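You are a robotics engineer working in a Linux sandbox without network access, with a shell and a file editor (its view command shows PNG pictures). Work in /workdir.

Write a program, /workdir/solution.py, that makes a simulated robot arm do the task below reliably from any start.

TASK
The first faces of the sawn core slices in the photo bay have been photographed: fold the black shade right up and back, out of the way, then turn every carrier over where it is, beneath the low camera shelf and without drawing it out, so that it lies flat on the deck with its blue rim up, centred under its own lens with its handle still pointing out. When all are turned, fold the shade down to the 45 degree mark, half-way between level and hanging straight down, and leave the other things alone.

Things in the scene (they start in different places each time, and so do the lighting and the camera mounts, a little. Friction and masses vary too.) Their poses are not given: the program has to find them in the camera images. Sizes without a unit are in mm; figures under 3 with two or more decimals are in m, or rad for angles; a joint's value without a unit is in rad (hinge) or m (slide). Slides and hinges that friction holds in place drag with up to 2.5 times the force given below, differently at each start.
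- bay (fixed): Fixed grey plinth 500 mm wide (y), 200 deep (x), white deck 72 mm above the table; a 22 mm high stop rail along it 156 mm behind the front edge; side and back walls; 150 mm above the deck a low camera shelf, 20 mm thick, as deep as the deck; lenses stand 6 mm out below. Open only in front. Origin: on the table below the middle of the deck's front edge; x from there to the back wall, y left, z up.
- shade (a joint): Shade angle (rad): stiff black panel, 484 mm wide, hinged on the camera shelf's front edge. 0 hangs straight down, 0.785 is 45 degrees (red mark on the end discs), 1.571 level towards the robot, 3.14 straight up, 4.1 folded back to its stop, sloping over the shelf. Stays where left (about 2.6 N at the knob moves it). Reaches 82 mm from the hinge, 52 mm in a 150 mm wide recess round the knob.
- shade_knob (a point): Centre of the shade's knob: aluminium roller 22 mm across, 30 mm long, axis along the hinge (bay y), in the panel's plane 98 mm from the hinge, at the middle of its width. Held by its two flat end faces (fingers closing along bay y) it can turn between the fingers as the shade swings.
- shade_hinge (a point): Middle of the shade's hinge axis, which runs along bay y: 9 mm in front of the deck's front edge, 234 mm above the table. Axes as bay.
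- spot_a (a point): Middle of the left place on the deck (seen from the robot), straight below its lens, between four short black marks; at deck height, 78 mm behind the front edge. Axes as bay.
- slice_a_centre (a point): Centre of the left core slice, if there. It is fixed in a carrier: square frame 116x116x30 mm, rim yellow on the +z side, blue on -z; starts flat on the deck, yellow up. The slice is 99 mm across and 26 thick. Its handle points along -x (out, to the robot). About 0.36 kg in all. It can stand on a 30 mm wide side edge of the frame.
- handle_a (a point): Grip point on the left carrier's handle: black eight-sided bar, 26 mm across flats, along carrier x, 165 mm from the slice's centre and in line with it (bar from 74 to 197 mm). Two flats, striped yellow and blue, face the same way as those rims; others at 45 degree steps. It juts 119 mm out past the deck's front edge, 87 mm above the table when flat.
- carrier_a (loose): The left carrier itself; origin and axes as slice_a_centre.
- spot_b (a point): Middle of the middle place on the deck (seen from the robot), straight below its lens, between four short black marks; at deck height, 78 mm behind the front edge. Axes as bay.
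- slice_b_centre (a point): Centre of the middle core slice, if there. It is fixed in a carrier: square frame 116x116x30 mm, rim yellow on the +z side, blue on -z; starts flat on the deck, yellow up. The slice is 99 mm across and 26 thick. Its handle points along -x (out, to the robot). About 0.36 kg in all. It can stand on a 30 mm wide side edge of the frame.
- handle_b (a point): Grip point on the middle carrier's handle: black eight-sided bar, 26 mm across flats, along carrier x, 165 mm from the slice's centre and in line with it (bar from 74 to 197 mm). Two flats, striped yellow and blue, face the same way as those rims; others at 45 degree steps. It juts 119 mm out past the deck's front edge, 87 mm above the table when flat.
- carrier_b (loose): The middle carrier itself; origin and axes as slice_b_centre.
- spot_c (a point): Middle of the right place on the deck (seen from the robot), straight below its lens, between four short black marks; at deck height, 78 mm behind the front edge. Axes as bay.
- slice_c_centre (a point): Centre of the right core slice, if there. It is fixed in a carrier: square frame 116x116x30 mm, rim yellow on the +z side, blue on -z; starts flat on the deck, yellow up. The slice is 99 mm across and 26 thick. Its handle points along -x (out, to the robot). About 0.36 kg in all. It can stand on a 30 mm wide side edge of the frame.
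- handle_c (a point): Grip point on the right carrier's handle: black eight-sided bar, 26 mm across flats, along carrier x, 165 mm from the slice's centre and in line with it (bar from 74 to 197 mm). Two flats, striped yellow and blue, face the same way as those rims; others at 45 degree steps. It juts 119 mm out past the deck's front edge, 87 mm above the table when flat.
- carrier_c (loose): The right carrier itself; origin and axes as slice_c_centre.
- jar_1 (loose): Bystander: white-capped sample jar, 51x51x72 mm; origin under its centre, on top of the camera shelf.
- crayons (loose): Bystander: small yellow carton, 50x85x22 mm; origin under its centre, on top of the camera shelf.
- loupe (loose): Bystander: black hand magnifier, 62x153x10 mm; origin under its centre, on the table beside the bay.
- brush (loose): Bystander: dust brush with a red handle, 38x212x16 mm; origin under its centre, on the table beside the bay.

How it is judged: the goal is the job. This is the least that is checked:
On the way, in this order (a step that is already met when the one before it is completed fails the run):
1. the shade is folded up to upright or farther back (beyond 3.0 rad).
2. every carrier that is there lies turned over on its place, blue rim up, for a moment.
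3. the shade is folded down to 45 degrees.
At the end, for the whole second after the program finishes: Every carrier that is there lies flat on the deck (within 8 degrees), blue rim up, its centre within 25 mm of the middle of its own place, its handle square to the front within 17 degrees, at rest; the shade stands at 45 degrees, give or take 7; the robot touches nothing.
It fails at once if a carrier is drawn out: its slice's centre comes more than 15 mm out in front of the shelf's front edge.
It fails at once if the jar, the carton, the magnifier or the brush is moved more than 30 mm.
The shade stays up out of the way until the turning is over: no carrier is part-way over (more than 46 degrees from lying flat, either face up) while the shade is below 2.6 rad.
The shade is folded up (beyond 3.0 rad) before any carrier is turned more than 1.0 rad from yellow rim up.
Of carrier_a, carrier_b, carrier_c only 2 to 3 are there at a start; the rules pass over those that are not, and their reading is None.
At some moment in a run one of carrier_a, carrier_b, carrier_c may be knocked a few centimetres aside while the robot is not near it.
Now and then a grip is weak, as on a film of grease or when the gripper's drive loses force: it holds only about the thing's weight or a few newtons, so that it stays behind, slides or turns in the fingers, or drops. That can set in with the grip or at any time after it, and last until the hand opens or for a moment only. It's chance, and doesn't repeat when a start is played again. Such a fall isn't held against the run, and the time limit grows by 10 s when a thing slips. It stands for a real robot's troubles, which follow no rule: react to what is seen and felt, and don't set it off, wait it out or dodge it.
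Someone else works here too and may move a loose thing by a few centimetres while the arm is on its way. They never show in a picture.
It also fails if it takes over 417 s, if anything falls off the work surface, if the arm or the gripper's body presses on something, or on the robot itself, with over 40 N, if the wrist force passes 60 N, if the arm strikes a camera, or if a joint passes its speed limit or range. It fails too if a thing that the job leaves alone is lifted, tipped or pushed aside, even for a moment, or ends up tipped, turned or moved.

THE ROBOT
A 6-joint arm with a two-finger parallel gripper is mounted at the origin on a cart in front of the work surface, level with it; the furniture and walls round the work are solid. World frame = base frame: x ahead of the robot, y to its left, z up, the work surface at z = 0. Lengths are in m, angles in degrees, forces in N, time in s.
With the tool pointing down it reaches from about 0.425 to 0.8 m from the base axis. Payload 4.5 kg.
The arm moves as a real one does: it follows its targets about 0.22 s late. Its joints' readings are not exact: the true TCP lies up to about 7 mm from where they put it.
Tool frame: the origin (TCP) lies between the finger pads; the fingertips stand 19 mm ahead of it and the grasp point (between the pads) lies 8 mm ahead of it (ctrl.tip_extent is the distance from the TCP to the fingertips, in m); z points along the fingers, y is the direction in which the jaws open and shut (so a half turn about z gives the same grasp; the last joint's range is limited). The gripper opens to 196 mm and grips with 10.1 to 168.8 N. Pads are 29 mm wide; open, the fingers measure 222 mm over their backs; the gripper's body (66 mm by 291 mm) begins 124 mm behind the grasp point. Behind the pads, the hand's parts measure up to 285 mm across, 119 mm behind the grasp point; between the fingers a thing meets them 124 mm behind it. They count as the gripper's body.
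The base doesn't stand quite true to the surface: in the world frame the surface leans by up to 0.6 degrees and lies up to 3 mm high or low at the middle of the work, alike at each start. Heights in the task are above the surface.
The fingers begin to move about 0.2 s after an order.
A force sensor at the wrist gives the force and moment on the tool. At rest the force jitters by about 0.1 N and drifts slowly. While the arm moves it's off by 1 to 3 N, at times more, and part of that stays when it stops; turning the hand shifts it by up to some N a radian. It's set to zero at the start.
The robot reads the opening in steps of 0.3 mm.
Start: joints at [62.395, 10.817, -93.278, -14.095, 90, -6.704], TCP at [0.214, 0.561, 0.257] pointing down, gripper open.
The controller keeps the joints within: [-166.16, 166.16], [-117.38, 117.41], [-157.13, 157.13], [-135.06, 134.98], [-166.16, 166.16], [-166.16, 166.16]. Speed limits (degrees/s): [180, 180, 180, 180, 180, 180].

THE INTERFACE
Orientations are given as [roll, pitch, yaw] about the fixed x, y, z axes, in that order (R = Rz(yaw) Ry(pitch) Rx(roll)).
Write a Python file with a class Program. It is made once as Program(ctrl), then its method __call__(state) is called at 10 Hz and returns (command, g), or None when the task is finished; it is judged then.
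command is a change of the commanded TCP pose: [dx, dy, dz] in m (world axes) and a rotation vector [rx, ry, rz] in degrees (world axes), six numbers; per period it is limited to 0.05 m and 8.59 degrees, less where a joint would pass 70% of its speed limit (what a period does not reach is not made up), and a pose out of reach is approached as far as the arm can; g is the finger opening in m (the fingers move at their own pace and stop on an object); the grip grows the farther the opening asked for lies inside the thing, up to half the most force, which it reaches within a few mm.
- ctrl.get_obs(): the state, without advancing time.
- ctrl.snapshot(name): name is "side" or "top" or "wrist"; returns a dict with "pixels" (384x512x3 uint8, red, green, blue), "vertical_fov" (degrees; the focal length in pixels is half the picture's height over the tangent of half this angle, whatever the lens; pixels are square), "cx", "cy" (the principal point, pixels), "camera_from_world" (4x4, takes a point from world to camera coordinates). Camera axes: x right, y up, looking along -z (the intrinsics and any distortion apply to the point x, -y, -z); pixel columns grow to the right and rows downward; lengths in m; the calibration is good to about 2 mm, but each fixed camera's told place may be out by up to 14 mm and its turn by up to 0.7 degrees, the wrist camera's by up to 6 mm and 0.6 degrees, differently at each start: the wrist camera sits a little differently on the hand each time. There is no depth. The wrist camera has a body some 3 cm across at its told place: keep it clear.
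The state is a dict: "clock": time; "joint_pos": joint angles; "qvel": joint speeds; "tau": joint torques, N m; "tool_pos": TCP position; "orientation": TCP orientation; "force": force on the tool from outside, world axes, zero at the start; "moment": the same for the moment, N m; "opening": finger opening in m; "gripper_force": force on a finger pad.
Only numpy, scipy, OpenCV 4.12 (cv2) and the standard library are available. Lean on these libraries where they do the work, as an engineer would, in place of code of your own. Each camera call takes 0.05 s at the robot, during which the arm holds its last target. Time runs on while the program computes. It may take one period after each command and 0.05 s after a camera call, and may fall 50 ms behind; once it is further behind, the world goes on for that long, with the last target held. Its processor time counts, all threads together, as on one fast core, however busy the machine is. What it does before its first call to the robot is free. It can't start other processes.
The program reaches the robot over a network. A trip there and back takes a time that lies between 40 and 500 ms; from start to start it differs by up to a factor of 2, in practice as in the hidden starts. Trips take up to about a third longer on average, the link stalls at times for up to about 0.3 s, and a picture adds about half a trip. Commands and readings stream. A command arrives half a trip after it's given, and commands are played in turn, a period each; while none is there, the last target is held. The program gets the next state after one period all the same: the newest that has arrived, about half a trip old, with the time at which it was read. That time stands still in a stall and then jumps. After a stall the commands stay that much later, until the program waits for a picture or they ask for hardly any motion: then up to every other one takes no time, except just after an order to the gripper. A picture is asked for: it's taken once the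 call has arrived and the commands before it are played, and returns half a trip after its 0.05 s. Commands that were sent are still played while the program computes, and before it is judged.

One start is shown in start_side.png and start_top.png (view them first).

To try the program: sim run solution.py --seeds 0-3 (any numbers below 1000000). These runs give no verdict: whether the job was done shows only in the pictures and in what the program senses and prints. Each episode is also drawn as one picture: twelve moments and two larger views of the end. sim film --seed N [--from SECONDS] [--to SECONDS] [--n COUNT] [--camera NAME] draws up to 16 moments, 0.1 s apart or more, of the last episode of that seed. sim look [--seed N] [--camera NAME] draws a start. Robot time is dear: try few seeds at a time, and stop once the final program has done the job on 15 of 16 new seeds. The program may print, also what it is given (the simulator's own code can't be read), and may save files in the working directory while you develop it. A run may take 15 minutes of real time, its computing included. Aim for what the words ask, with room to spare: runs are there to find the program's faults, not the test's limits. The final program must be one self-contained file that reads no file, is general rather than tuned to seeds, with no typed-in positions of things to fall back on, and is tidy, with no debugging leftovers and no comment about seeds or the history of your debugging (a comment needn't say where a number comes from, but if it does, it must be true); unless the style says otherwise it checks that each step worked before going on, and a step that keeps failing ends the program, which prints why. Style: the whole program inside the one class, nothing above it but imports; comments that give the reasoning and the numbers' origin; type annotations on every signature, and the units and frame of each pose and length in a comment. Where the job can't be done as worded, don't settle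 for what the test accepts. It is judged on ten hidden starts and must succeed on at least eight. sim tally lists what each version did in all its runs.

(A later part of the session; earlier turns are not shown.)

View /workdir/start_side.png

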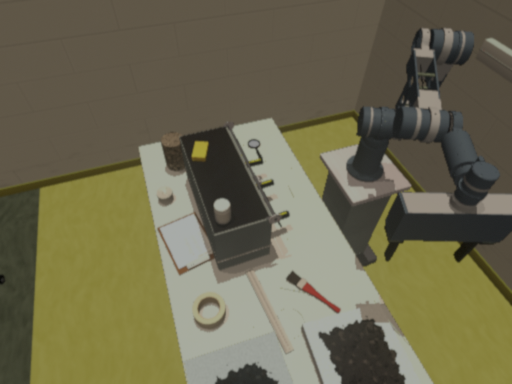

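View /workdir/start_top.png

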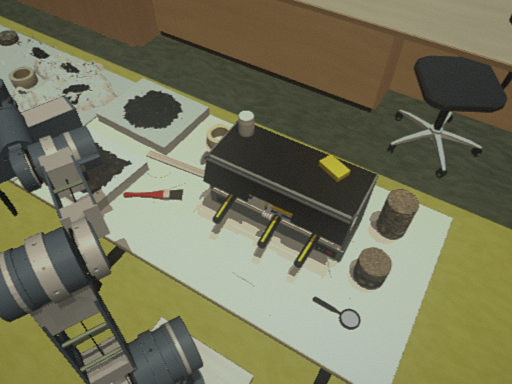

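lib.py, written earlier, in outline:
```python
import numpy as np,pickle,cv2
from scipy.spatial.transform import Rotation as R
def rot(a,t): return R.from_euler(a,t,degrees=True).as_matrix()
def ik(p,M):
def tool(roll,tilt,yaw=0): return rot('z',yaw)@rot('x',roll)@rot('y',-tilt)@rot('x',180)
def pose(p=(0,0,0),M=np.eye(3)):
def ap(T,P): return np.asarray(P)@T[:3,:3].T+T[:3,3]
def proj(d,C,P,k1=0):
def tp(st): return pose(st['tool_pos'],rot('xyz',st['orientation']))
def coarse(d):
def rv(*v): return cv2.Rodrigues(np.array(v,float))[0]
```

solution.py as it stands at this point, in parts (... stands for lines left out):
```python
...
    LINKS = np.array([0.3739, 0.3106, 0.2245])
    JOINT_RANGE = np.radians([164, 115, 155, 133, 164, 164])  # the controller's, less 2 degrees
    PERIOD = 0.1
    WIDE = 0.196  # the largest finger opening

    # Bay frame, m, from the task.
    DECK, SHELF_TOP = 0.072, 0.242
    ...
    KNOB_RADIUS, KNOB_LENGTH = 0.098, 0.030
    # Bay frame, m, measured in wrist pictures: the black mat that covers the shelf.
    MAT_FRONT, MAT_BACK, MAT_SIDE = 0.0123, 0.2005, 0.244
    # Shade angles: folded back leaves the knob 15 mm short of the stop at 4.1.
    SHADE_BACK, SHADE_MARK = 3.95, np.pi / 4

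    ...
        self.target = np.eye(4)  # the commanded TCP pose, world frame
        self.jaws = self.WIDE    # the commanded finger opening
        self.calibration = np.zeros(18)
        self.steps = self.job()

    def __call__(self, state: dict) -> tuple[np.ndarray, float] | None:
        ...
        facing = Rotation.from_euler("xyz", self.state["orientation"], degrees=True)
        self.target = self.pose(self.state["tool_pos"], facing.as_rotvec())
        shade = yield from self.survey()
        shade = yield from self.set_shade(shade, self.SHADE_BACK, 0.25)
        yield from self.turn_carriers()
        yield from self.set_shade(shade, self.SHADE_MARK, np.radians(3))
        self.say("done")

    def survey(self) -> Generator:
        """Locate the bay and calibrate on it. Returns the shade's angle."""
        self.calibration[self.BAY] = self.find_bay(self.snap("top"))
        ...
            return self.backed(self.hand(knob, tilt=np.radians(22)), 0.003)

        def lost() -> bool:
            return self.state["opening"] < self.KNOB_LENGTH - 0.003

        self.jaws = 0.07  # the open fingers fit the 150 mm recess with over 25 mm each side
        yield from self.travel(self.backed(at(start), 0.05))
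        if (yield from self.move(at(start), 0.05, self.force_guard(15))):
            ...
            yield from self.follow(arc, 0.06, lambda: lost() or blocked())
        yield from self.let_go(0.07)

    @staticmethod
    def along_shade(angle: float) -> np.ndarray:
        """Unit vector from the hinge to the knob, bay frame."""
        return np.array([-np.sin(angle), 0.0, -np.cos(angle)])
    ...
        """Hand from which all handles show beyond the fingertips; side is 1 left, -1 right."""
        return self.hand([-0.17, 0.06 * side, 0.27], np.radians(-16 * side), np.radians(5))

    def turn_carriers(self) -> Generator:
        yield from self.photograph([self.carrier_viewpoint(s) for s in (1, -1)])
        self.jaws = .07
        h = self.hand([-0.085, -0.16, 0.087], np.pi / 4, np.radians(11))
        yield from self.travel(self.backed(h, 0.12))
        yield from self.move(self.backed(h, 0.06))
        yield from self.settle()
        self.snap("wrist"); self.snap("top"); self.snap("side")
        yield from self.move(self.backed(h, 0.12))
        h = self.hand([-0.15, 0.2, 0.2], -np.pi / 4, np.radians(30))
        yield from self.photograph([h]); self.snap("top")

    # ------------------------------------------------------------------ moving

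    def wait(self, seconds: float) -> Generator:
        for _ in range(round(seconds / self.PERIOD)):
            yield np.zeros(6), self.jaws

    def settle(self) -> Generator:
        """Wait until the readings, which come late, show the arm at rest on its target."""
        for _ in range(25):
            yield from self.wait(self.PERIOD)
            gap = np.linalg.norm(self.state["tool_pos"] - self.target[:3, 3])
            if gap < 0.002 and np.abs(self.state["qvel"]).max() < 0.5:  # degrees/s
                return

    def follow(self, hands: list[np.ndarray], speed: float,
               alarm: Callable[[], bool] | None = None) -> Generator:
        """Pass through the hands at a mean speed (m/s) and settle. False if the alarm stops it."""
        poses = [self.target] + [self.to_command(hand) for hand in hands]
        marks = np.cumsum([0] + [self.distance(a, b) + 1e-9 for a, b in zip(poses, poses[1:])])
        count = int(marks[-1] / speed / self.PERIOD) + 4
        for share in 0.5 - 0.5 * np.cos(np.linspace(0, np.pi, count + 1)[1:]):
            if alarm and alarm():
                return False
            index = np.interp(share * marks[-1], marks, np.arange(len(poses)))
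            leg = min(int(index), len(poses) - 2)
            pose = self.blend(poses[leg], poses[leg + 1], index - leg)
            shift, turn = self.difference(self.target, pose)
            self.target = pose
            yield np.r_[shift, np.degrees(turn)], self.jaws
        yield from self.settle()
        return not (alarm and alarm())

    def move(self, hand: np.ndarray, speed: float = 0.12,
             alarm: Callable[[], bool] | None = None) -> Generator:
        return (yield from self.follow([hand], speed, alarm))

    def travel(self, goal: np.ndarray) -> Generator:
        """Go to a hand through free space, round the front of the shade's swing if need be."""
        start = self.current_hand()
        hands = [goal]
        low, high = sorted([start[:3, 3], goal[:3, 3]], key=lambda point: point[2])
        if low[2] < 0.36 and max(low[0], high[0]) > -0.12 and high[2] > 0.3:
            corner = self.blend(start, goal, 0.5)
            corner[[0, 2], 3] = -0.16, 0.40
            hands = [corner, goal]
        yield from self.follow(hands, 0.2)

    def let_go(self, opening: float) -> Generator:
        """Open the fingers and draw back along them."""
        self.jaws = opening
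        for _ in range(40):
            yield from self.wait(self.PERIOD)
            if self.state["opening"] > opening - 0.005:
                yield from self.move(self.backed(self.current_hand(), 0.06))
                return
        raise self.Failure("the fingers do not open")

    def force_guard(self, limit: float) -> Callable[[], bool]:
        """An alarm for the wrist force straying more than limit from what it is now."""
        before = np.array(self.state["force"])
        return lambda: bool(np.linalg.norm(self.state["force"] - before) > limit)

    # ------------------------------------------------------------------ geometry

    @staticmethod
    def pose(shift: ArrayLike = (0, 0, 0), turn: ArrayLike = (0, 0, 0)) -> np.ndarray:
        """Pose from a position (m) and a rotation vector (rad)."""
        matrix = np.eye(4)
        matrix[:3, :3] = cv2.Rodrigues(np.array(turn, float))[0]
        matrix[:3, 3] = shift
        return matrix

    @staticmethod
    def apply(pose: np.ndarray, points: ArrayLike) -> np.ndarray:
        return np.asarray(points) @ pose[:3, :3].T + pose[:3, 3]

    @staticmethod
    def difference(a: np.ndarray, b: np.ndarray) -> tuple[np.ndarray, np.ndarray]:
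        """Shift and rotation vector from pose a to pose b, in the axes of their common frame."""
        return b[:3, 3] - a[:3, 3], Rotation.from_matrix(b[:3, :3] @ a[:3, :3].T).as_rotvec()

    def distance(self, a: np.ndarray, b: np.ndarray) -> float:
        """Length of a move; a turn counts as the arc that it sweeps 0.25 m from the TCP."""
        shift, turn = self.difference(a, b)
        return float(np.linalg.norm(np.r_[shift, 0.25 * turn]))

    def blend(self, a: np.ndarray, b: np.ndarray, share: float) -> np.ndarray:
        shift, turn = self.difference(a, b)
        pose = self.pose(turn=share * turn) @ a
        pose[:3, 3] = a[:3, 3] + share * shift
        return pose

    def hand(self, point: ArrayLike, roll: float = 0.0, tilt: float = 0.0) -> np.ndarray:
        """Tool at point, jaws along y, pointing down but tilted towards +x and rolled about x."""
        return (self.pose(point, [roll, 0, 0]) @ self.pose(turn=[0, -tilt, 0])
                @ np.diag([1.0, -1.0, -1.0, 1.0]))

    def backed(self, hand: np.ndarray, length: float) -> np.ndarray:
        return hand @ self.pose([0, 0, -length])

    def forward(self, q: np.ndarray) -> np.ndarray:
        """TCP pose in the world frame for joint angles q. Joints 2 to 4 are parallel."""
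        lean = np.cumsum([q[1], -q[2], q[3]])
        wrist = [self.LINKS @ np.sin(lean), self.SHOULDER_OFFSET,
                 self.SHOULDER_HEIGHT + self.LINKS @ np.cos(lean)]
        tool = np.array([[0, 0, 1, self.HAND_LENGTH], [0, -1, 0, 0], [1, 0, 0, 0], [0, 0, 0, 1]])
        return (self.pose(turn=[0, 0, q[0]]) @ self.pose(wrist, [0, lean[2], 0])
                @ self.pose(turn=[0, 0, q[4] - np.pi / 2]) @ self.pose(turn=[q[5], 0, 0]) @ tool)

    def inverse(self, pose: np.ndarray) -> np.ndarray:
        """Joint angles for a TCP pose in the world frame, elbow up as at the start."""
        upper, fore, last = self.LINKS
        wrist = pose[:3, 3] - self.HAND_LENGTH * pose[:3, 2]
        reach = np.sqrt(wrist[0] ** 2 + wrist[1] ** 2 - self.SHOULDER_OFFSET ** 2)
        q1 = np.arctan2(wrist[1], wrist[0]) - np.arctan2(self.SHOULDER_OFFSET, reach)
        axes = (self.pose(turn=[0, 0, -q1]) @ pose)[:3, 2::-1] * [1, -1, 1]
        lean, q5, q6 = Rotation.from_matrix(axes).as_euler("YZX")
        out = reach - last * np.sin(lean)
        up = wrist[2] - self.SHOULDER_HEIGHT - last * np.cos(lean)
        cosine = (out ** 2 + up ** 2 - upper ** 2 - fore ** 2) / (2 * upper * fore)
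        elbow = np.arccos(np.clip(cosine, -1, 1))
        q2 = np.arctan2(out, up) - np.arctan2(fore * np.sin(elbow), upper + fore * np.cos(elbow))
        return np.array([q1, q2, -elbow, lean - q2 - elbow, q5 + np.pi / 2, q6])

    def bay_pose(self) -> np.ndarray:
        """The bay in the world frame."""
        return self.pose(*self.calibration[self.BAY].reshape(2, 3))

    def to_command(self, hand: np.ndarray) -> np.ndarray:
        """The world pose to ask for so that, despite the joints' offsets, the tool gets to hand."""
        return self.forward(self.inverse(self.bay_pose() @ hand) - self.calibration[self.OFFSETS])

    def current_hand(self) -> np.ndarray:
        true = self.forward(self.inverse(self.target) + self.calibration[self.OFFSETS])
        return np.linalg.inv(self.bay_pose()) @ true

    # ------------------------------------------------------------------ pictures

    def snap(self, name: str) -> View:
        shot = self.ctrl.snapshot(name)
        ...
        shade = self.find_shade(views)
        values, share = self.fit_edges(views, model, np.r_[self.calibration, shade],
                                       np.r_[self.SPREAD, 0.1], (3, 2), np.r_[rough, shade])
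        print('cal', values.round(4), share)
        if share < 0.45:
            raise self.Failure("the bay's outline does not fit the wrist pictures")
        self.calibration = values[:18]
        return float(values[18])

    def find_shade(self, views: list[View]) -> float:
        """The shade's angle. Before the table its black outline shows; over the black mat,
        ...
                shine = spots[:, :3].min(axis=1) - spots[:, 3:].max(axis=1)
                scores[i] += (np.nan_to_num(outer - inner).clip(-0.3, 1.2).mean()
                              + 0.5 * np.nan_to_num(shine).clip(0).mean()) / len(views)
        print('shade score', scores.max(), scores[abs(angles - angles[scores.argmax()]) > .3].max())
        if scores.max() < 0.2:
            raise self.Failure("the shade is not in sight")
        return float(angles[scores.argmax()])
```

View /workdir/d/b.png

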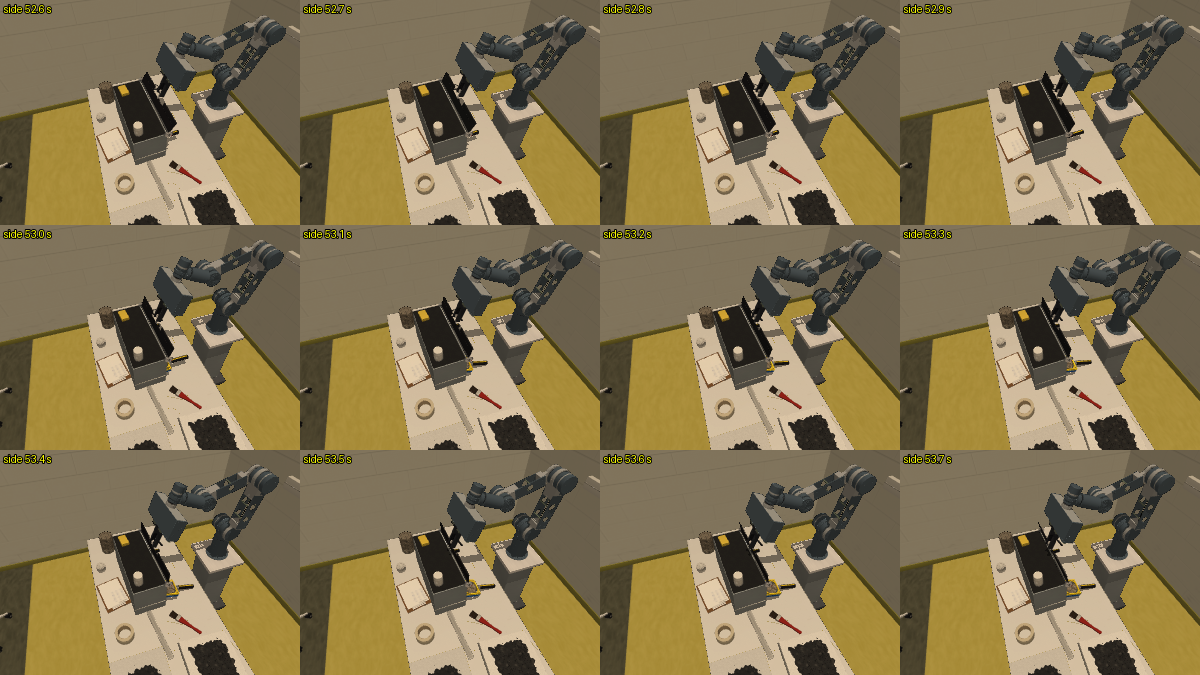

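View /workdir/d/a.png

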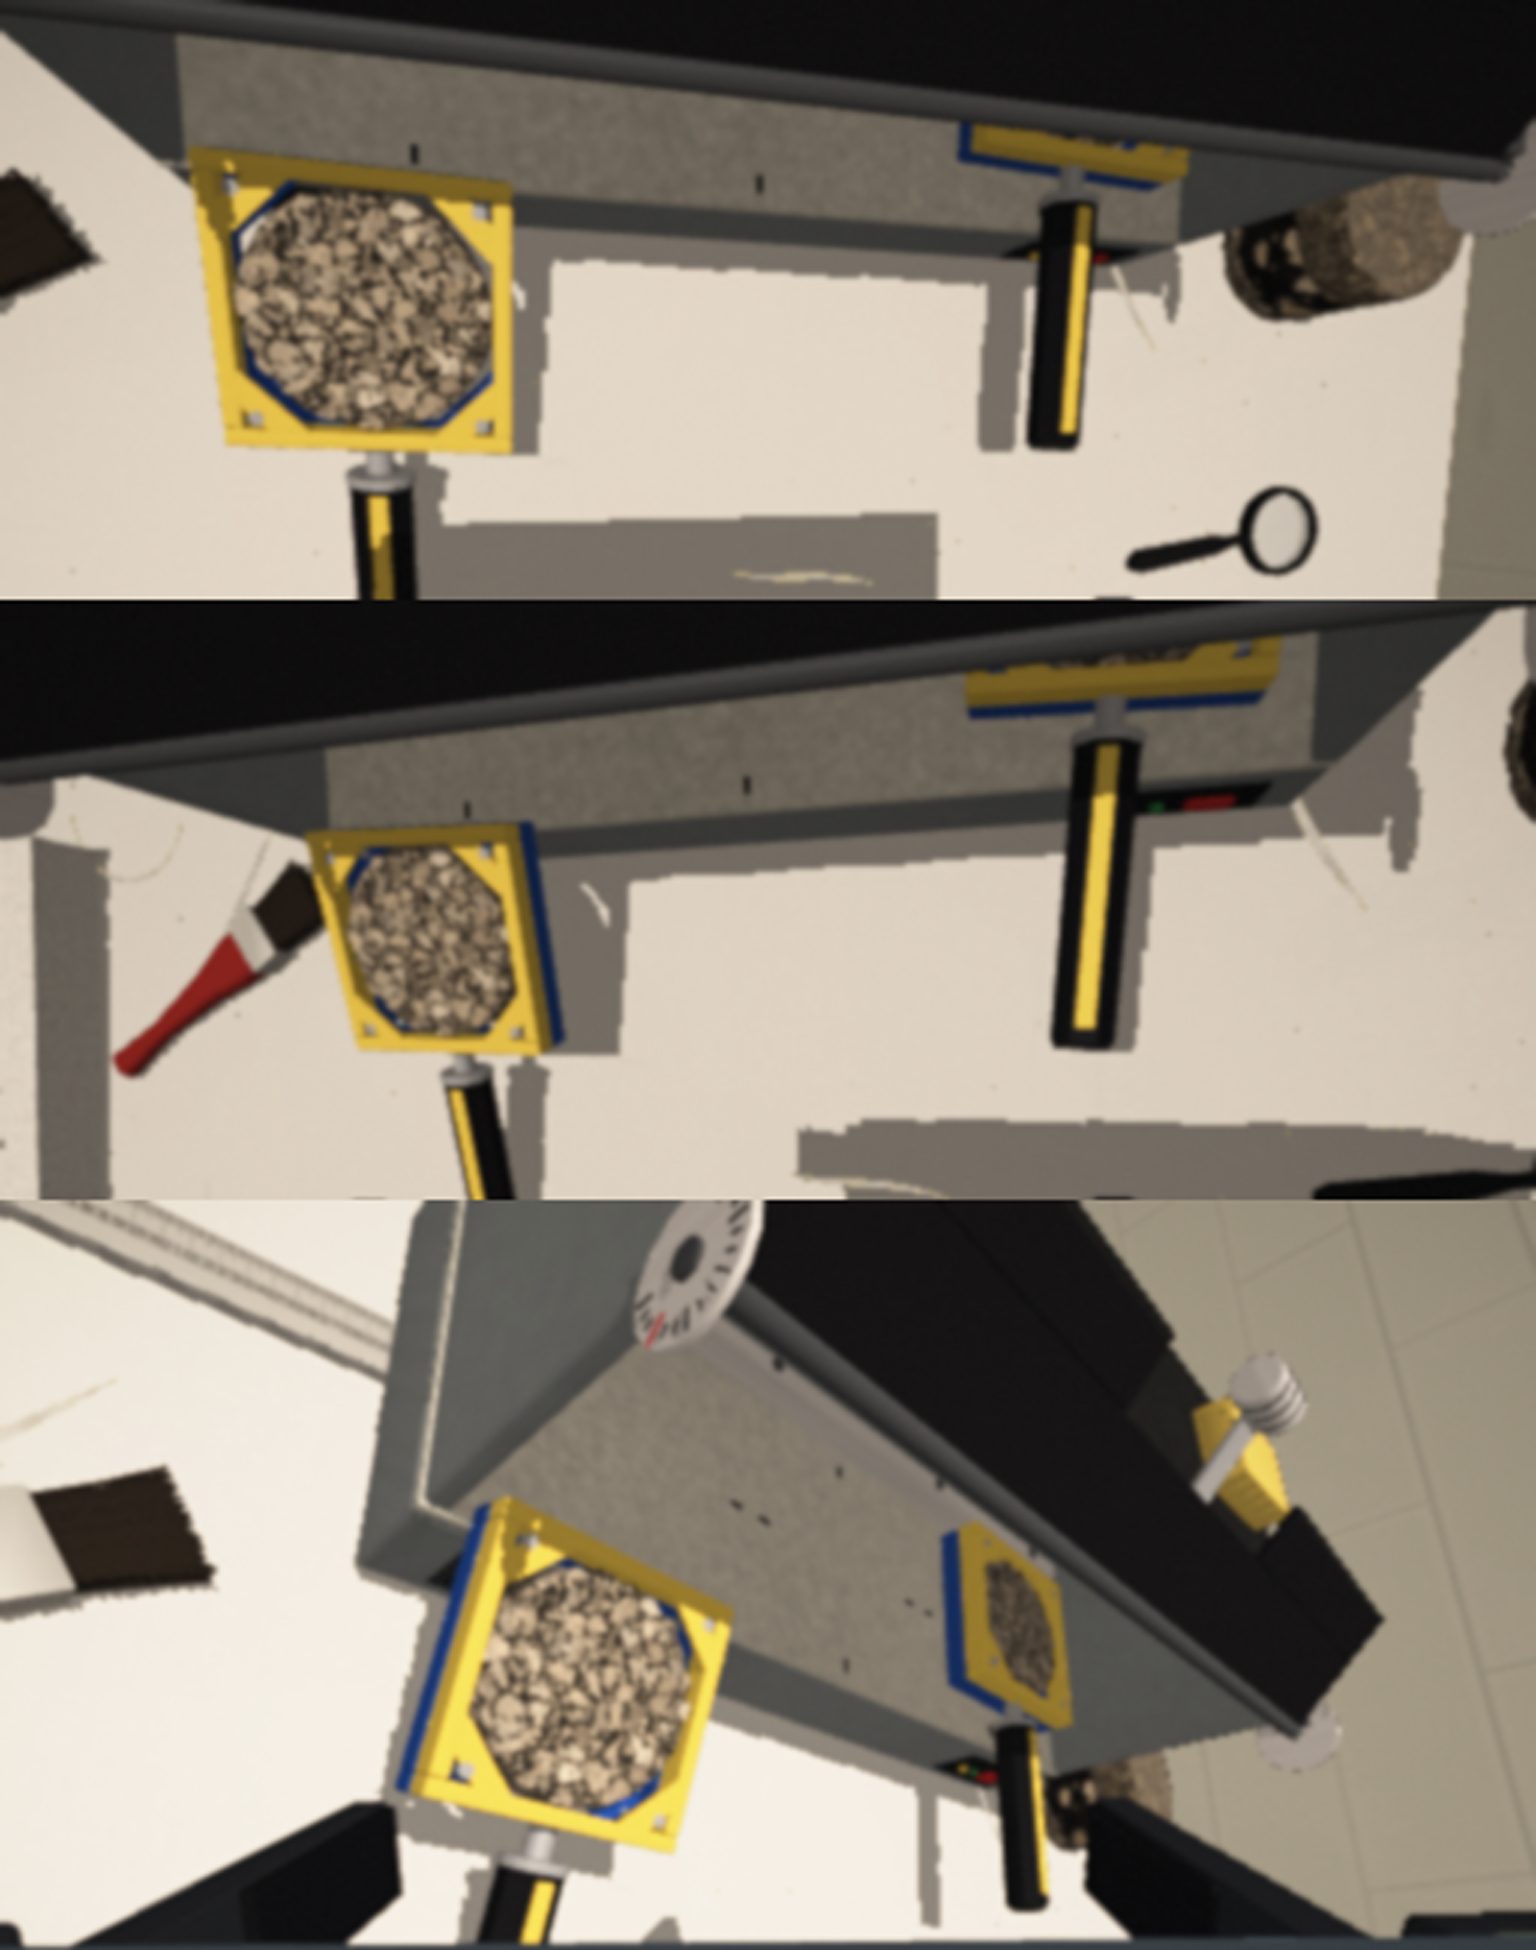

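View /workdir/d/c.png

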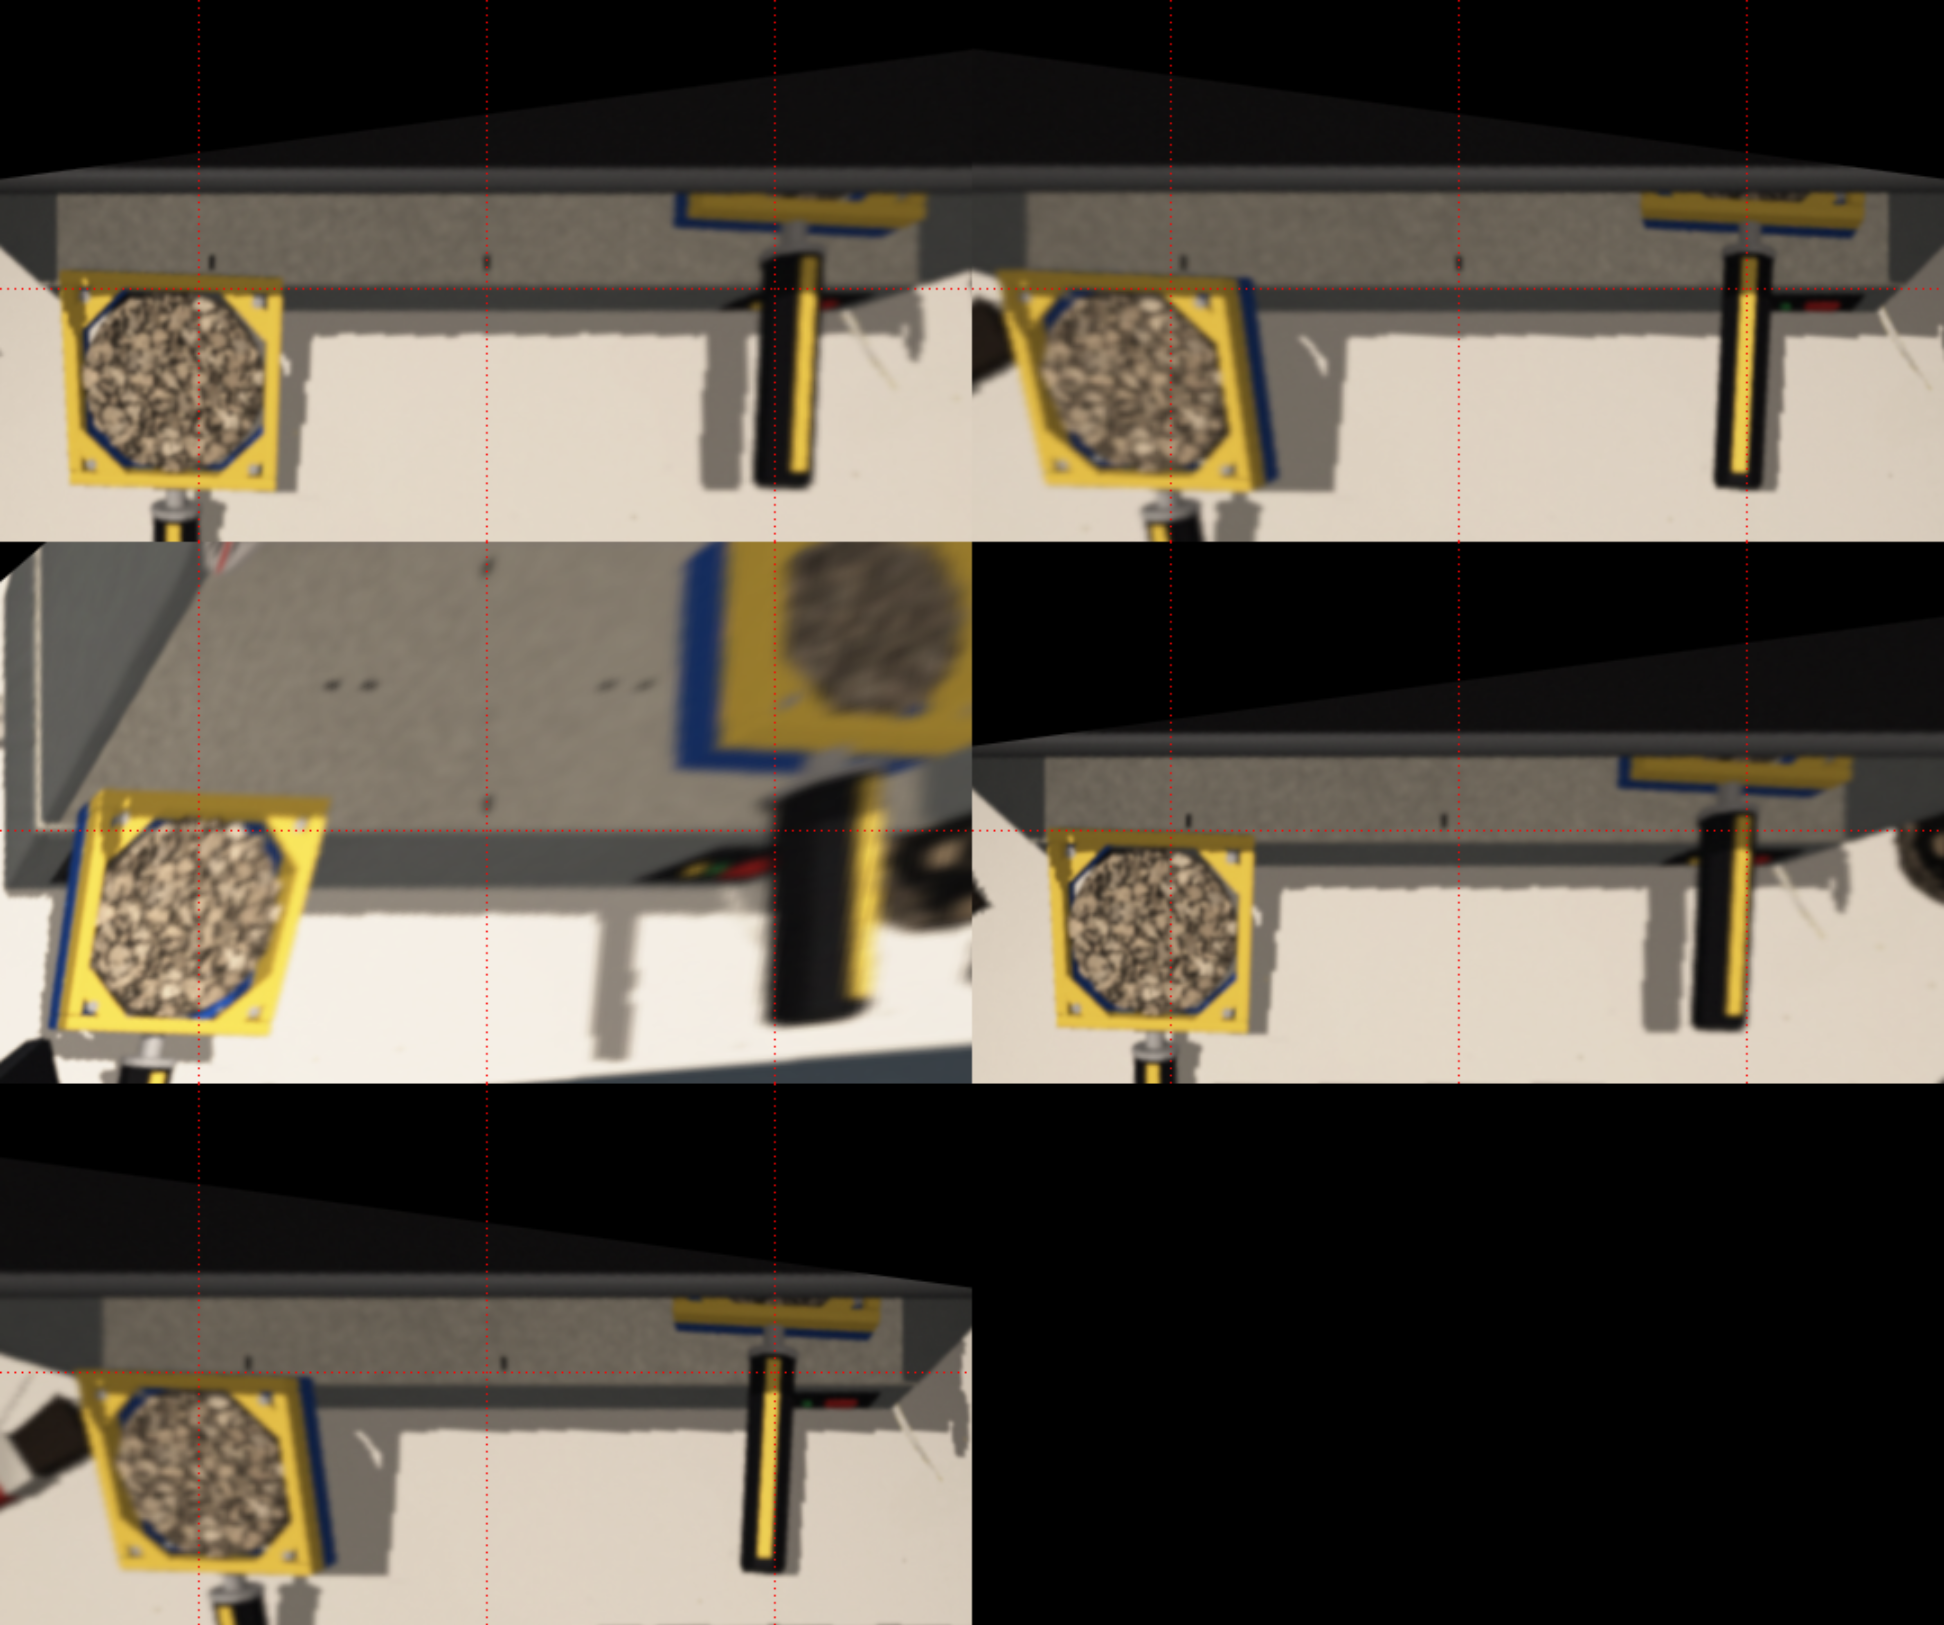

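```bash
cd /workdir; cp d/run0.pkl d/fell0.pkl; python3 - <<'E'
s=open('solution.py').read()
def rep(a,b):
    global s
    assert s.count(a)==1,a
    s=s.replace(a,b)
def between(a,b,new):
    global s
    i=s.index(a);j=s.index(b,i);s=s[:i]+new+s[j:]
rep('''    # Arm, m:''','''    class Carrier(NamedTuple):
        """A carrier's centre in the bay frame (m), its yaw, and its roll about the handle (rad):
        0 is yellow up, +-pi/2 standing on a side edge, +-pi blue up."""
        x: float
        y: float
        z: float
        yaw: float
        roll: float

    # Arm, m:''')
rep('''    # Shade angles:''','''    # The places, bay frame, m: x from the task, y measured on the deck's marks in wrist pictures.
    PLACE_X, PLACE_YS = 0.078, np.array([-0.153, 0.0, 0.153])
    # Carrier, m, from the task: half the frame's width and thickness; the bar's end and width.
    HALF_WIDTH, HALF_THICKNESS, BAR_END, BAR_WIDTH = 0.058, 0.015, 0.197, 0.026
    # The frame's 120 mm diagonal leaves 24 mm between deck and lens; 10 mm of it go below.
    LIFT = 0.010
    QUARTER = np.pi / 2
    # Shade angles:''')
rep('''    WIDE = 0.196  # the largest finger opening
''','''    # Finger openings, m: the largest, and one with about 20 mm each side of knob or handle.
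    WIDE, READY = 0.196, 0.07
    # The gripper body's corner nearest the fingers, tool frame, m, from the task.
    BODY = np.array([0.033, 0.1455, -0.116])
    STAND_OFF = 0.06  # m along the fingers: from here the wrist camera sees a whole handle
''')
rep('''        self.steps = self.job()''','''        self.lens = np.zeros(3)  # the wrist camera's position, tool frame, m
        self.places: list[float] = []  # bay y (m) of the places that have a carrier, right first
        self.steps = self.job()''')
rep('''        self.calibration = values[:18]
''','''        self.calibration = values[:18]
        self.lens = np.linalg.inv(self.camera_from_tool(views[0], values))[:3, 3]
''')
between('''        shade = yield from self.set_shade(shade, self.SHADE_BACK''','''    def survey''','''        for _ in range(3):
            shade = yield from self.set_shade(shade, self.SHADE_BACK, 0.25)
            yield from self.turn_carriers()
            shade = yield from self.set_shade(shade, self.SHADE_MARK, np.radians(3))
            # A carrier may have been knocked while the hand was busy with the shade.
            carriers = yield from self.look_at_carriers(shaded=True)
            if all(abs(c.roll) == np.pi and not self.astray(c, y)
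                   for c, y in zip(carriers, self.places)):
                self.say("done: all carriers lie blue up on their places, the shade is on its mark")
                return
        raise self.Failure("the carriers do not stay on their places")

''')
between('''        self.jaws = 0.07  #''','''    @staticmethod
    def along_shade''','''        self.jaws = self.READY
        yield from self.travel(self.backed(at(start), self.STAND_OFF))
        # The grip grows by 37 N per mm (measured), so this gives 15 N: enough for the hinge's
        # drag, yet the knob slides in the pads before the stiff arm can strain the hinge.
        if ((yield from self.move(at(start), 0.05, self.force_guard(15)))
                and (yield from self.grip(self.KNOB_LENGTH, 0.0004))):
            blocked = self.force_guard(35)
            arc = [at(angle) for angle in np.linspace(start, goal, 60)]
            if not (yield from self.follow(arc, 0.035, lambda: lost() or blocked())):
                self.say("the knob slipped or caught")
        yield from self.let_go()

''')
rep('''return self.state["opening"] < self.KNOB_LENGTH - 0.003''','''return self.state["gripper_force"] < 0.5''')
between('''    def turn_carriers''','''    # ------------------------------------------------------------------ moving''','''    def turn_carriers(self) -> Generator:
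        """Look, make the most urgent move, and repeat until no move is left."""
        moves = [0] * len(self.PLACE_YS)
        while True:
            carriers = yield from self.look_at_carriers(shaded=False)
            urgencies = [self.urgency(*each) for each in zip(carriers, self.places, moves)]
            if not any(urgencies):
                return
            i = int(np.argmax(urgencies))
            moves[i] += 1
            if moves[i] > 9:
                raise self.Failure(f"the carrier at y = {self.places[i]} m will not go over")
            others = carriers[:i] + carriers[i + 1:]
            yield from self.carry(carriers[i], self.plan(carriers[i], self.places[i], others))

    def look_at_carriers(self, shaded: bool) -> Generator:
        """Returns the carriers, right first. The first look settles which places are in use."""
        for attempt in range(3):
            side = 1 if self.current_hand()[1, 3] > 0 else -1
            higher = self.pose([0, 0, 0.02 * attempt])
            views = yield from self.photograph([higher @ self.carrier_viewpoint(s)
                                                for s in (side, -side)])
            carriers = self.find_carriers(views, shaded)
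            self.say("carriers (x y z mm, yaw roll degrees): " + " | ".join(
                " ".join(f"{v:.0f}" for v in np.r_[np.multiply(c[:3], 1000), np.degrees(c[3:])])
                for c in carriers))
            nearest = {self.PLACE_YS[abs(self.PLACE_YS - c.y).argmin()] for c in carriers}
            if not self.places and len(nearest) == len(carriers):
                self.places = sorted(nearest)
            if carriers and len(carriers) == len(self.places):
                return carriers
        raise self.Failure("the carriers are not all to be seen on the deck")

    def offset(self, carrier: Carrier, place: float) -> float:
        return float(np.hypot(carrier.x - self.PLACE_X, carrier.y - place))

    def astray(self, carrier: Carrier, place: float) -> bool:
        """Is it far enough out to crowd the 37 mm gap to its neighbour, or the task's limits?"""
        return self.offset(carrier, place) > 0.017 or abs(carrier.yaw) > np.radians(9)

    def urgency(self, carrier: Carrier, place: float, moves: int) -> int:
        """How soon a carrier needs a move; 0 if it needs none."""
        if carrier.roll % self.QUARTER:  # leaning on the wall or on a neighbour
            return 5
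        if self.astray(carrier, place):
            return 4
        if abs(carrier.roll) < np.pi:
            return 3 if carrier.roll else 2
        untidy = self.offset(carrier, place) > 0.008 or abs(carrier.yaw) > np.radians(4)
        return int(untidy and moves < 5)

    def rest_height(self, roll: ArrayLike) -> np.ndarray:
        """Bay z of the centre of a carrier that touches the deck at this roll."""
        return (self.DECK + self.HALF_WIDTH * abs(np.sin(roll))
                + self.HALF_THICKNESS * abs(np.cos(roll)))

    def carrier_pose(self, carrier: Carrier) -> np.ndarray:
        """The carrier frame in the bay frame."""
        return self.pose(carrier[:3], [0, 0, carrier.yaw]) @ self.pose(turn=[carrier.roll, 0, 0])

    def plan(self, carrier: Carrier, place: float, others: list[Carrier]) -> list[np.ndarray]:
        """Hands for the carrier's next move: a quarter turn onwards if there is room for it,
        otherwise a shift to where there will be."""
        def goals(roll: float) -> list[Program.Carrier]:
            # Slanted 45 degrees, the body passes within millimetres of the next handle. Room is
            # won by setting this handle aside, a third by shifting and the rest by yawing.
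            return [self.Carrier(self.PLACE_X, place + aside / 3, self.rest_height(roll),
                                 -aside * 2 / 3 / 0.165, roll)
                    for aside in sorted(np.linspace(-0.03, 0.03, 13), key=abs)]

        def quarter_turn(start: Program.Carrier) -> list[np.ndarray] | None:
            if start.roll:
                ends = goals(2 * start.roll)
            else:  # begin with the body on the side away from the bay's middle
                first = self.QUARTER if place >= 0 else -self.QUARTER
                ends = [goals(first)[0], goals(-first)[0]]
            return next(filter(None, (self.route(start, end, others) for end in ends)), None)

        rest = round(carrier.roll / self.QUARTER) * self.QUARTER
        over = abs(rest) == np.pi
        if carrier.roll == rest and not over and not self.astray(carrier, place):
            if hands := quarter_turn(carrier):
                return hands
        for goal in goals(rest):
            # The turn must stay possible if the shift ends a degree out.
            if over or all(quarter_turn(goal._replace(yaw=goal.yaw + e)) for e in (-0.02, 0.02)):
                if hands := self.route(carrier, goal, others):
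                    return hands
        raise self.Failure(f"no safe way to move the carrier at y = {place} m")

    def route(self, start: Carrier, goal: Carrier,
              others: list[Carrier]) -> list[np.ndarray] | None:
        """Hands that lift a carrier, take it to goal with its lowest edge just above the deck,
        and set it down; None if no grip keeps the robot clear all the way."""
        lifted = [self.Carrier(x, y, self.rest_height(roll) + self.LIFT, yaw, roll)
                  for x, y, _, yaw, roll in np.linspace(start, goal, 13)]
        poses = [self.carrier_pose(c) for c in (start, *lifted, goal)]
        # Of the flats, 45 degrees apart, take the pair that has the hand upright half-way.
        flat = -round((start.roll + goal.roll) / 2 / (np.pi / 4)) * np.pi / 4
        # Tilt keeps the wrist camera off the shelf but folds the elbow towards its limit.
        for along in (0.165, 0.178, 0.145, 0.125):
            for tilt in np.radians([11, 8, 14, 18, 4]):
                # With the bar's axis 10 mm ahead of the TCP the pads still cover its flats.
                grip = self.backed(self.hand([-along, 0, 0], flat, tilt), 0.010)
                hands = [pose @ grip for pose in poses]
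                if all(self.clear(hand, others) for hand in hands[-1:] + hands[:-1]):
                    return hands
        return None

    def clear(self, hand: np.ndarray, others: list[Carrier]) -> bool:
        """Is this hand clear of the other handles and of the bay, and within the joints' range?"""
        bar = np.outer(np.linspace(0.074, self.BAR_END, 12), [-1, 0, 0])
        for other in others:
            points = self.apply(np.linalg.inv(hand) @ self.carrier_pose(other), bar)
            points[:, :2] = abs(points[:, :2])
            gap = np.linalg.norm((points - self.BODY).clip(0), axis=1).min() - self.BAR_WIDTH / 2
            if gap < 0.004:
                return False
        # The camera's centre and the body's front edge stay 35 mm from the hinge, from the bay's
        # front below it and from the end discs (in the pictures about 32 mm in radius).
        front_edge = np.linspace(self.BODY, self.BODY * [1, -1, 1], 9)
        x, y, z = (self.apply(hand, np.vstack([self.lens, front_edge])) - self.HINGE).T
        to_front = np.hypot(x.clip(None, 0), (z - x.clip(0)).clip(0))
        to_discs = np.hypot((np.hypot(x, z) - 0.032).clip(0), abs(y) - 0.255)
        if min(to_front.min(), to_discs.min()) < 0.035:
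            return False
        return bool(np.all(abs(self.inverse(self.bay_pose() @ hand)) < self.JOINT_RANGE))

    def carry(self, carrier: Carrier, hands: list[np.ndarray]) -> Generator:
        """Grip the carrier at the first of the hands, take it through them and let go."""
        def above(hand: np.ndarray) -> np.ndarray:
            # At this height the slanted hand passes over a standing carrier's handle.
            return self.pose([-0.02, 0, 0.23 - hand[2, 3]]) @ hand

        self.jaws = self.READY
        ready = self.backed(hands[0], self.STAND_OFF)
        yield from self.follow([above(ready), ready], 0.15)
        if not self.still_there(self.snap("wrist"), carrier):
            self.say("the carrier has moved since it was seen")
        else:
            if ((yield from self.move(hands[0], 0.05, self.force_guard(15)))
                    and (yield from self.grip(self.BAR_WIDTH, 0.008))):
                blocked = self.force_guard(25)
                yield from self.follow(hands[1:2], 0.03, blocked)
                yield from self.follow(hands[2:-1], 0.1, blocked)
                yield from self.follow(hands[-1:], 0.02, blocked)
            yield from self.let_go()
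        yield from self.move(above(self.current_hand()), 0.15)

''')
between('''    def let_go''','''    def force_guard''','''    def grip(self, width: float, squeeze: float) -> Generator:
        """Close to squeeze inside a thing of this width. Returns whether it is held."""
        self.jaws = width - squeeze
        held = 0
        for _ in range(30):
            yield from self.wait(self.PERIOD)
            touching = self.state["gripper_force"] > 1
            held = held + 1 if touching and abs(self.state["opening"] - width) < 0.003 else 0
            if held == 4:
                return True
        self.say(f"no grip: the fingers stopped at {self.state['opening']:.4f} m")
        return False

    def let_go(self) -> Generator:
        """Open the fingers and draw back along them."""
        self.jaws = self.READY
        for _ in range(40):
            yield from self.wait(self.PERIOD)
            if self.state["opening"] > self.READY - 0.01:
                yield from self.move(self.backed(self.current_hand(), self.STAND_OFF), 0.1)
                return
        raise self.Failure("the fingers do not open")

''')
rep("speed: float = 0.12,","speed: float,")
rep("        print('cal', values.round(4), share)\n","")
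between("        print('shade score'","        if scores.max()","")
s+='''
    # ------------------------------------------------------------------ finding the carriers

    @staticmethod
    def without_colour(view: View) -> View:
        """The view with strong colours made black, so that a striped bar is one dark shape."""
        least, most = view.rgb.min(axis=2), view.rgb.max(axis=2)
        return view._replace(grey=(least - 0.5 * (most - least)).clip(0))

    def find_carriers(self, views: list[View], shaded: bool) -> list[Carrier]:
        """The carriers on the deck, right first, from two wrist views of their handles."""
        views = [self.without_colour(view) for view in views]
        cameras = [self.camera_from_bay(view, self.calibration) for view in views]
        length = 0.05 if shaded else 0.1  # of a bar that shows; the lowered shade hides the rest

        def model(values: np.ndarray) -> list[np.ndarray]:
            return [self.bar_edges(view, camera, self.Carrier(*values, 0), length)
                    for view, camera in zip(views, cameras)]

        carriers = []
        for guess in self.find_bars(views, cameras):
            values, share = self.fit_edges(views, model, guess, [0.02, 0.02, 0.02, 0.1], (8, 4, 2))
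            roll, colour = self.find_roll(views, cameras, self.Carrier(*values, 0))
            print('     bar', guess, values, round(share, 2), round(colour, 2))
            if share > 0.5 and colour > 0.1:
                carriers.append(self.Carrier(*values, roll))
        return sorted(carriers, key=lambda carrier: carrier.y)

    def find_bars(self, views: list[View], cameras: list[np.ndarray]) -> list[np.ndarray]:
        """Rough x, y, z, yaw (bay frame) of a carrier for each dark bar's end before the bay.
        Laid out at the right height, between lying and standing, the views agree on it."""
        cell = 0.003
        x, y = np.mgrid[-0.21:-0.02:cell, -0.33:0.33:cell]
        u, v = np.mgrid[-20:21, -20:21] * cell
        poses, scores = [], []
        for z in np.linspace(self.rest_height(0), self.rest_height(self.QUARTER), 4):
            grid = np.dstack([x, y, np.full_like(x, z)])
            plan = np.mean([np.log(np.nan_to_num(self.sample(
                view.grey, self.project(view, camera, grid))).clip(0, 100) + 20)
                for view, camera in zip(views, cameras)], axis=0)
            for yaw in np.radians(np.arange(-32, 33, 4)):
                along, across = np.cos(yaw) * u + np.sin(yaw) * v, np.cos(yaw) * v - np.sin(yaw) * u
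                beside, inline = abs(along - 0.027) < 0.025, abs(across) < 0.012
                bar, *around = (cv2.filter2D(plan, -1, part / part.sum()) for part in (
                    beside & inline, inline & (abs(along + 0.008) < 0.006),
                    beside & (abs(across - 0.022) < 0.004), beside & (abs(across + 0.022) < 0.004)))
                poses.append((z, yaw))
                scores.append(np.min(around, axis=0) - bar)
        best, which = np.max(scores, axis=0) * (x < -0.07), np.argmax(scores, axis=0)
        bars = []
        while best.max() > 0.35:
            i = best.argmax()
            z, yaw = poses[which.flat[i]]
            bars.append(np.array([x.flat[i] + self.BAR_END * np.cos(yaw),
                                  y.flat[i] + self.BAR_END * np.sin(yaw), z, yaw]))
            best[abs(y - y.flat[i]) < 0.03] = 0
        return bars

    def bar_edges(self, view: View, camera: np.ndarray, carrier: Carrier,
                  length: float) -> np.ndarray:
        """Projected probes on the outline of the bar's outer length: 14 on each side, then 4 on
        its end. The octagon is taken as round, which leaves its centre line where it is."""
        camera = camera @ self.carrier_pose(carrier)
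        eye = np.linalg.inv(camera)[:3, 3]
        near = eye * [0, 1, 1] / np.linalg.norm(eye[1:])
        side = np.cross([1, 0, 0], near)
        radius, end = self.BAR_WIDTH / 2, np.array([-self.BAR_END, 0, 0])
        parts = [self.edge(end + radius * s + [0.006, 0, 0], end + radius * s + [length, 0, 0],
                           s, 14) for s in (side, -side)]
        rim = end + radius * near * np.sign(eye[0] - end[0])
        parts.append(self.edge(rim - 0.006 * side, rim + 0.006 * side, [-1, 0, 0], 4))
        return self.project(view, camera, np.vstack(parts))

    def find_roll(self, views: list[View], cameras: list[np.ndarray],
                  carrier: Carrier) -> tuple[float, float]:
        """The roll that best puts stripes and rims on yellow and blue and suits the bar's
        height, and how well it does (about 0.5 for a perfect match of colours)."""
        # Carrier frame, yellow side; the blue side is its mirror image.
        stripe = [(x, y, 0.013) for x in np.linspace(-0.185, -0.12, 6) for y in (-0.003, 0.003)]
        across = [-0.052, -0.04, -0.028, 0.028, 0.04, 0.052]
        rim = [(-0.054, y, 0.015) for y in across]
        front = [(-0.058, y, 0.008) for y in across]
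        yellow = np.array(stripe + rim + front)
        points = np.vstack([yellow, yellow * [1, 1, -1]])
        sign, on_front = np.sign(points[:, 2]), abs(points[:, 2]) < 0.01
        rolls = np.radians(np.arange(-180, 180, 3))
        scores = -0.02 * ((self.rest_height(rolls) - carrier.z) / 0.004) ** 2
        for view, camera in zip(views, cameras):
            warm, cold = view.rgb[..., :2].mean(axis=2), view.rgb[..., 2]
            yellowness = (warm - cold) / (warm + cold + 20)
            for i, roll in enumerate(rolls):
                seen = camera @ self.carrier_pose(carrier._replace(roll=roll))
                shows = on_front | (sign * (np.linalg.inv(seen)[2, 3] - points[:, 2]) > 0.03)
                colours = sign * self.sample(yellowness, self.project(view, seen, points))
                scores[i] += np.nansum(colours[shows]) / (len(yellow) + len(front)) / len(views)
        roll = rolls[scores.argmax()]
        print('     roll', np.degrees(roll))
        # Nothing can prop a carrier within 10 degrees of lying or standing.
        rest = round(roll / self.QUARTER) * self.QUARTER
        return (rest if abs(roll - rest) < np.radians(10) else roll), float(scores.max())

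    def still_there(self, view: View, carrier: Carrier) -> bool:
        """Are the bar's sides and end within 6 pixels (about 6 mm) of where they are expected?"""
        probes = self.bar_edges(view, self.camera_from_bay(view, self.calibration), carrier, 0.09)
        found = self.match_edges(self.without_colour(view), probes, 6)[1].any(axis=1)
        return bool(found[:-4].mean() > 0.6 and found[-4:].any())
'''
open('solution.py','w').write(s)
E
cat > rep.py <<'E'
from lib import *
import sys,time
from solution import Program
def load(n):
    l,v=pickle.load(open(f'd/{n}.pkl','rb'));P=Program(None);P.calibration=v[-1][4];P.state=l[-1]
    V=[P.View(x[2].astype('f'),x[2].astype('f').mean(2),*x[3]) for x in v]
    P.lens=np.linalg.inv(P.camera_from_tool(V[1],P.calibration))[:3,3]
    return P,V,[x[1] for x in v],l
if __name__=='__main__':
    P,V,T,l=load('fell0');t=time.time();c=P.find_carriers(V[9:11],False);print(c,time.time()-t,P.still_there(V[11],c[0]))
    t=time.time();h=P.plan(c[0],-.153,[]);print(time.time()-t,h[0],h[-1])
E
python3 rep.py
```

```text
     roll 0.0
     bar [ 0.086 -0.156  0.087  0.   ] [ 0.0856 -0.1637  0.0863 -0.049 ] 0.95 0.27
     roll 0.0
     bar [0.0771 0.2714 0.087  0.3491] [0.0833 0.259  0.0704 0.2339] 0.39 -0.18
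     roll 0.0
     bar [ 0.069   0.0489  0.087  -0.4189] [ 0.078   0.0729  0.0753 -0.2718] 0.3 -0.06
     roll 0.0
     bar [ 0.006  -0.3981  0.087  -0.4189] [ 0.0173 -0.392   0.0769 -0.3581] 0.06 -0.1
     roll -6.000000000000001
     bar [ 0.0411 -0.2304  0.1013 -0.5585] [ 0.0503 -0.2063  0.0916 -0.3578] 0.16 0.1
     roll -27.0
     bar [ 0.0871  0.0626  0.13   -0.1396] [ 0.0818  0.0632  0.1128 -0.1902] 0.14 0.09
     roll -39.0
     bar [0.0741 0.2294 0.13   0.3491] [0.0809 0.2176 0.1212 0.2513] 0.39 0.08
     roll 0.0
     bar [ 0.1245  0.2203  0.087  -0.0698] [ 0.1233  0.2127  0.0821 -0.1293] 0.16 0.04
     roll 9.0
     bar [-0.0121  0.4075  0.087   0.4887] [-0.013   0.4093  0.0974  0.5072] 0.05 0.03
[Carrier(x=np.float64(0.08560504811550092), y=np.float64(-0.16370602425861458), z=np.float64(0.08630879341365398), yaw=np.float64(-0.04901469512245848), roll=0.0)] 1.8609483242034912 True
0.0075206756591796875 [[ 0.9738 -0.0346  0.2246 -0.0814]
 [-0.1829 -0.7063  0.6839 -0.1625]
 [ 0.1349 -0.7071 -0.6941  0.0932]
 [ 0.      0.      0.      1.    ]] [[ 0.9816  0.      0.1908 -0.0889]
 [ 0.1349 -0.7071 -0.6941 -0.1461]
 [ 0.1349  0.7071 -0.6941  0.1369]
 [ 0.      0.      0.      1.    ]]
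```

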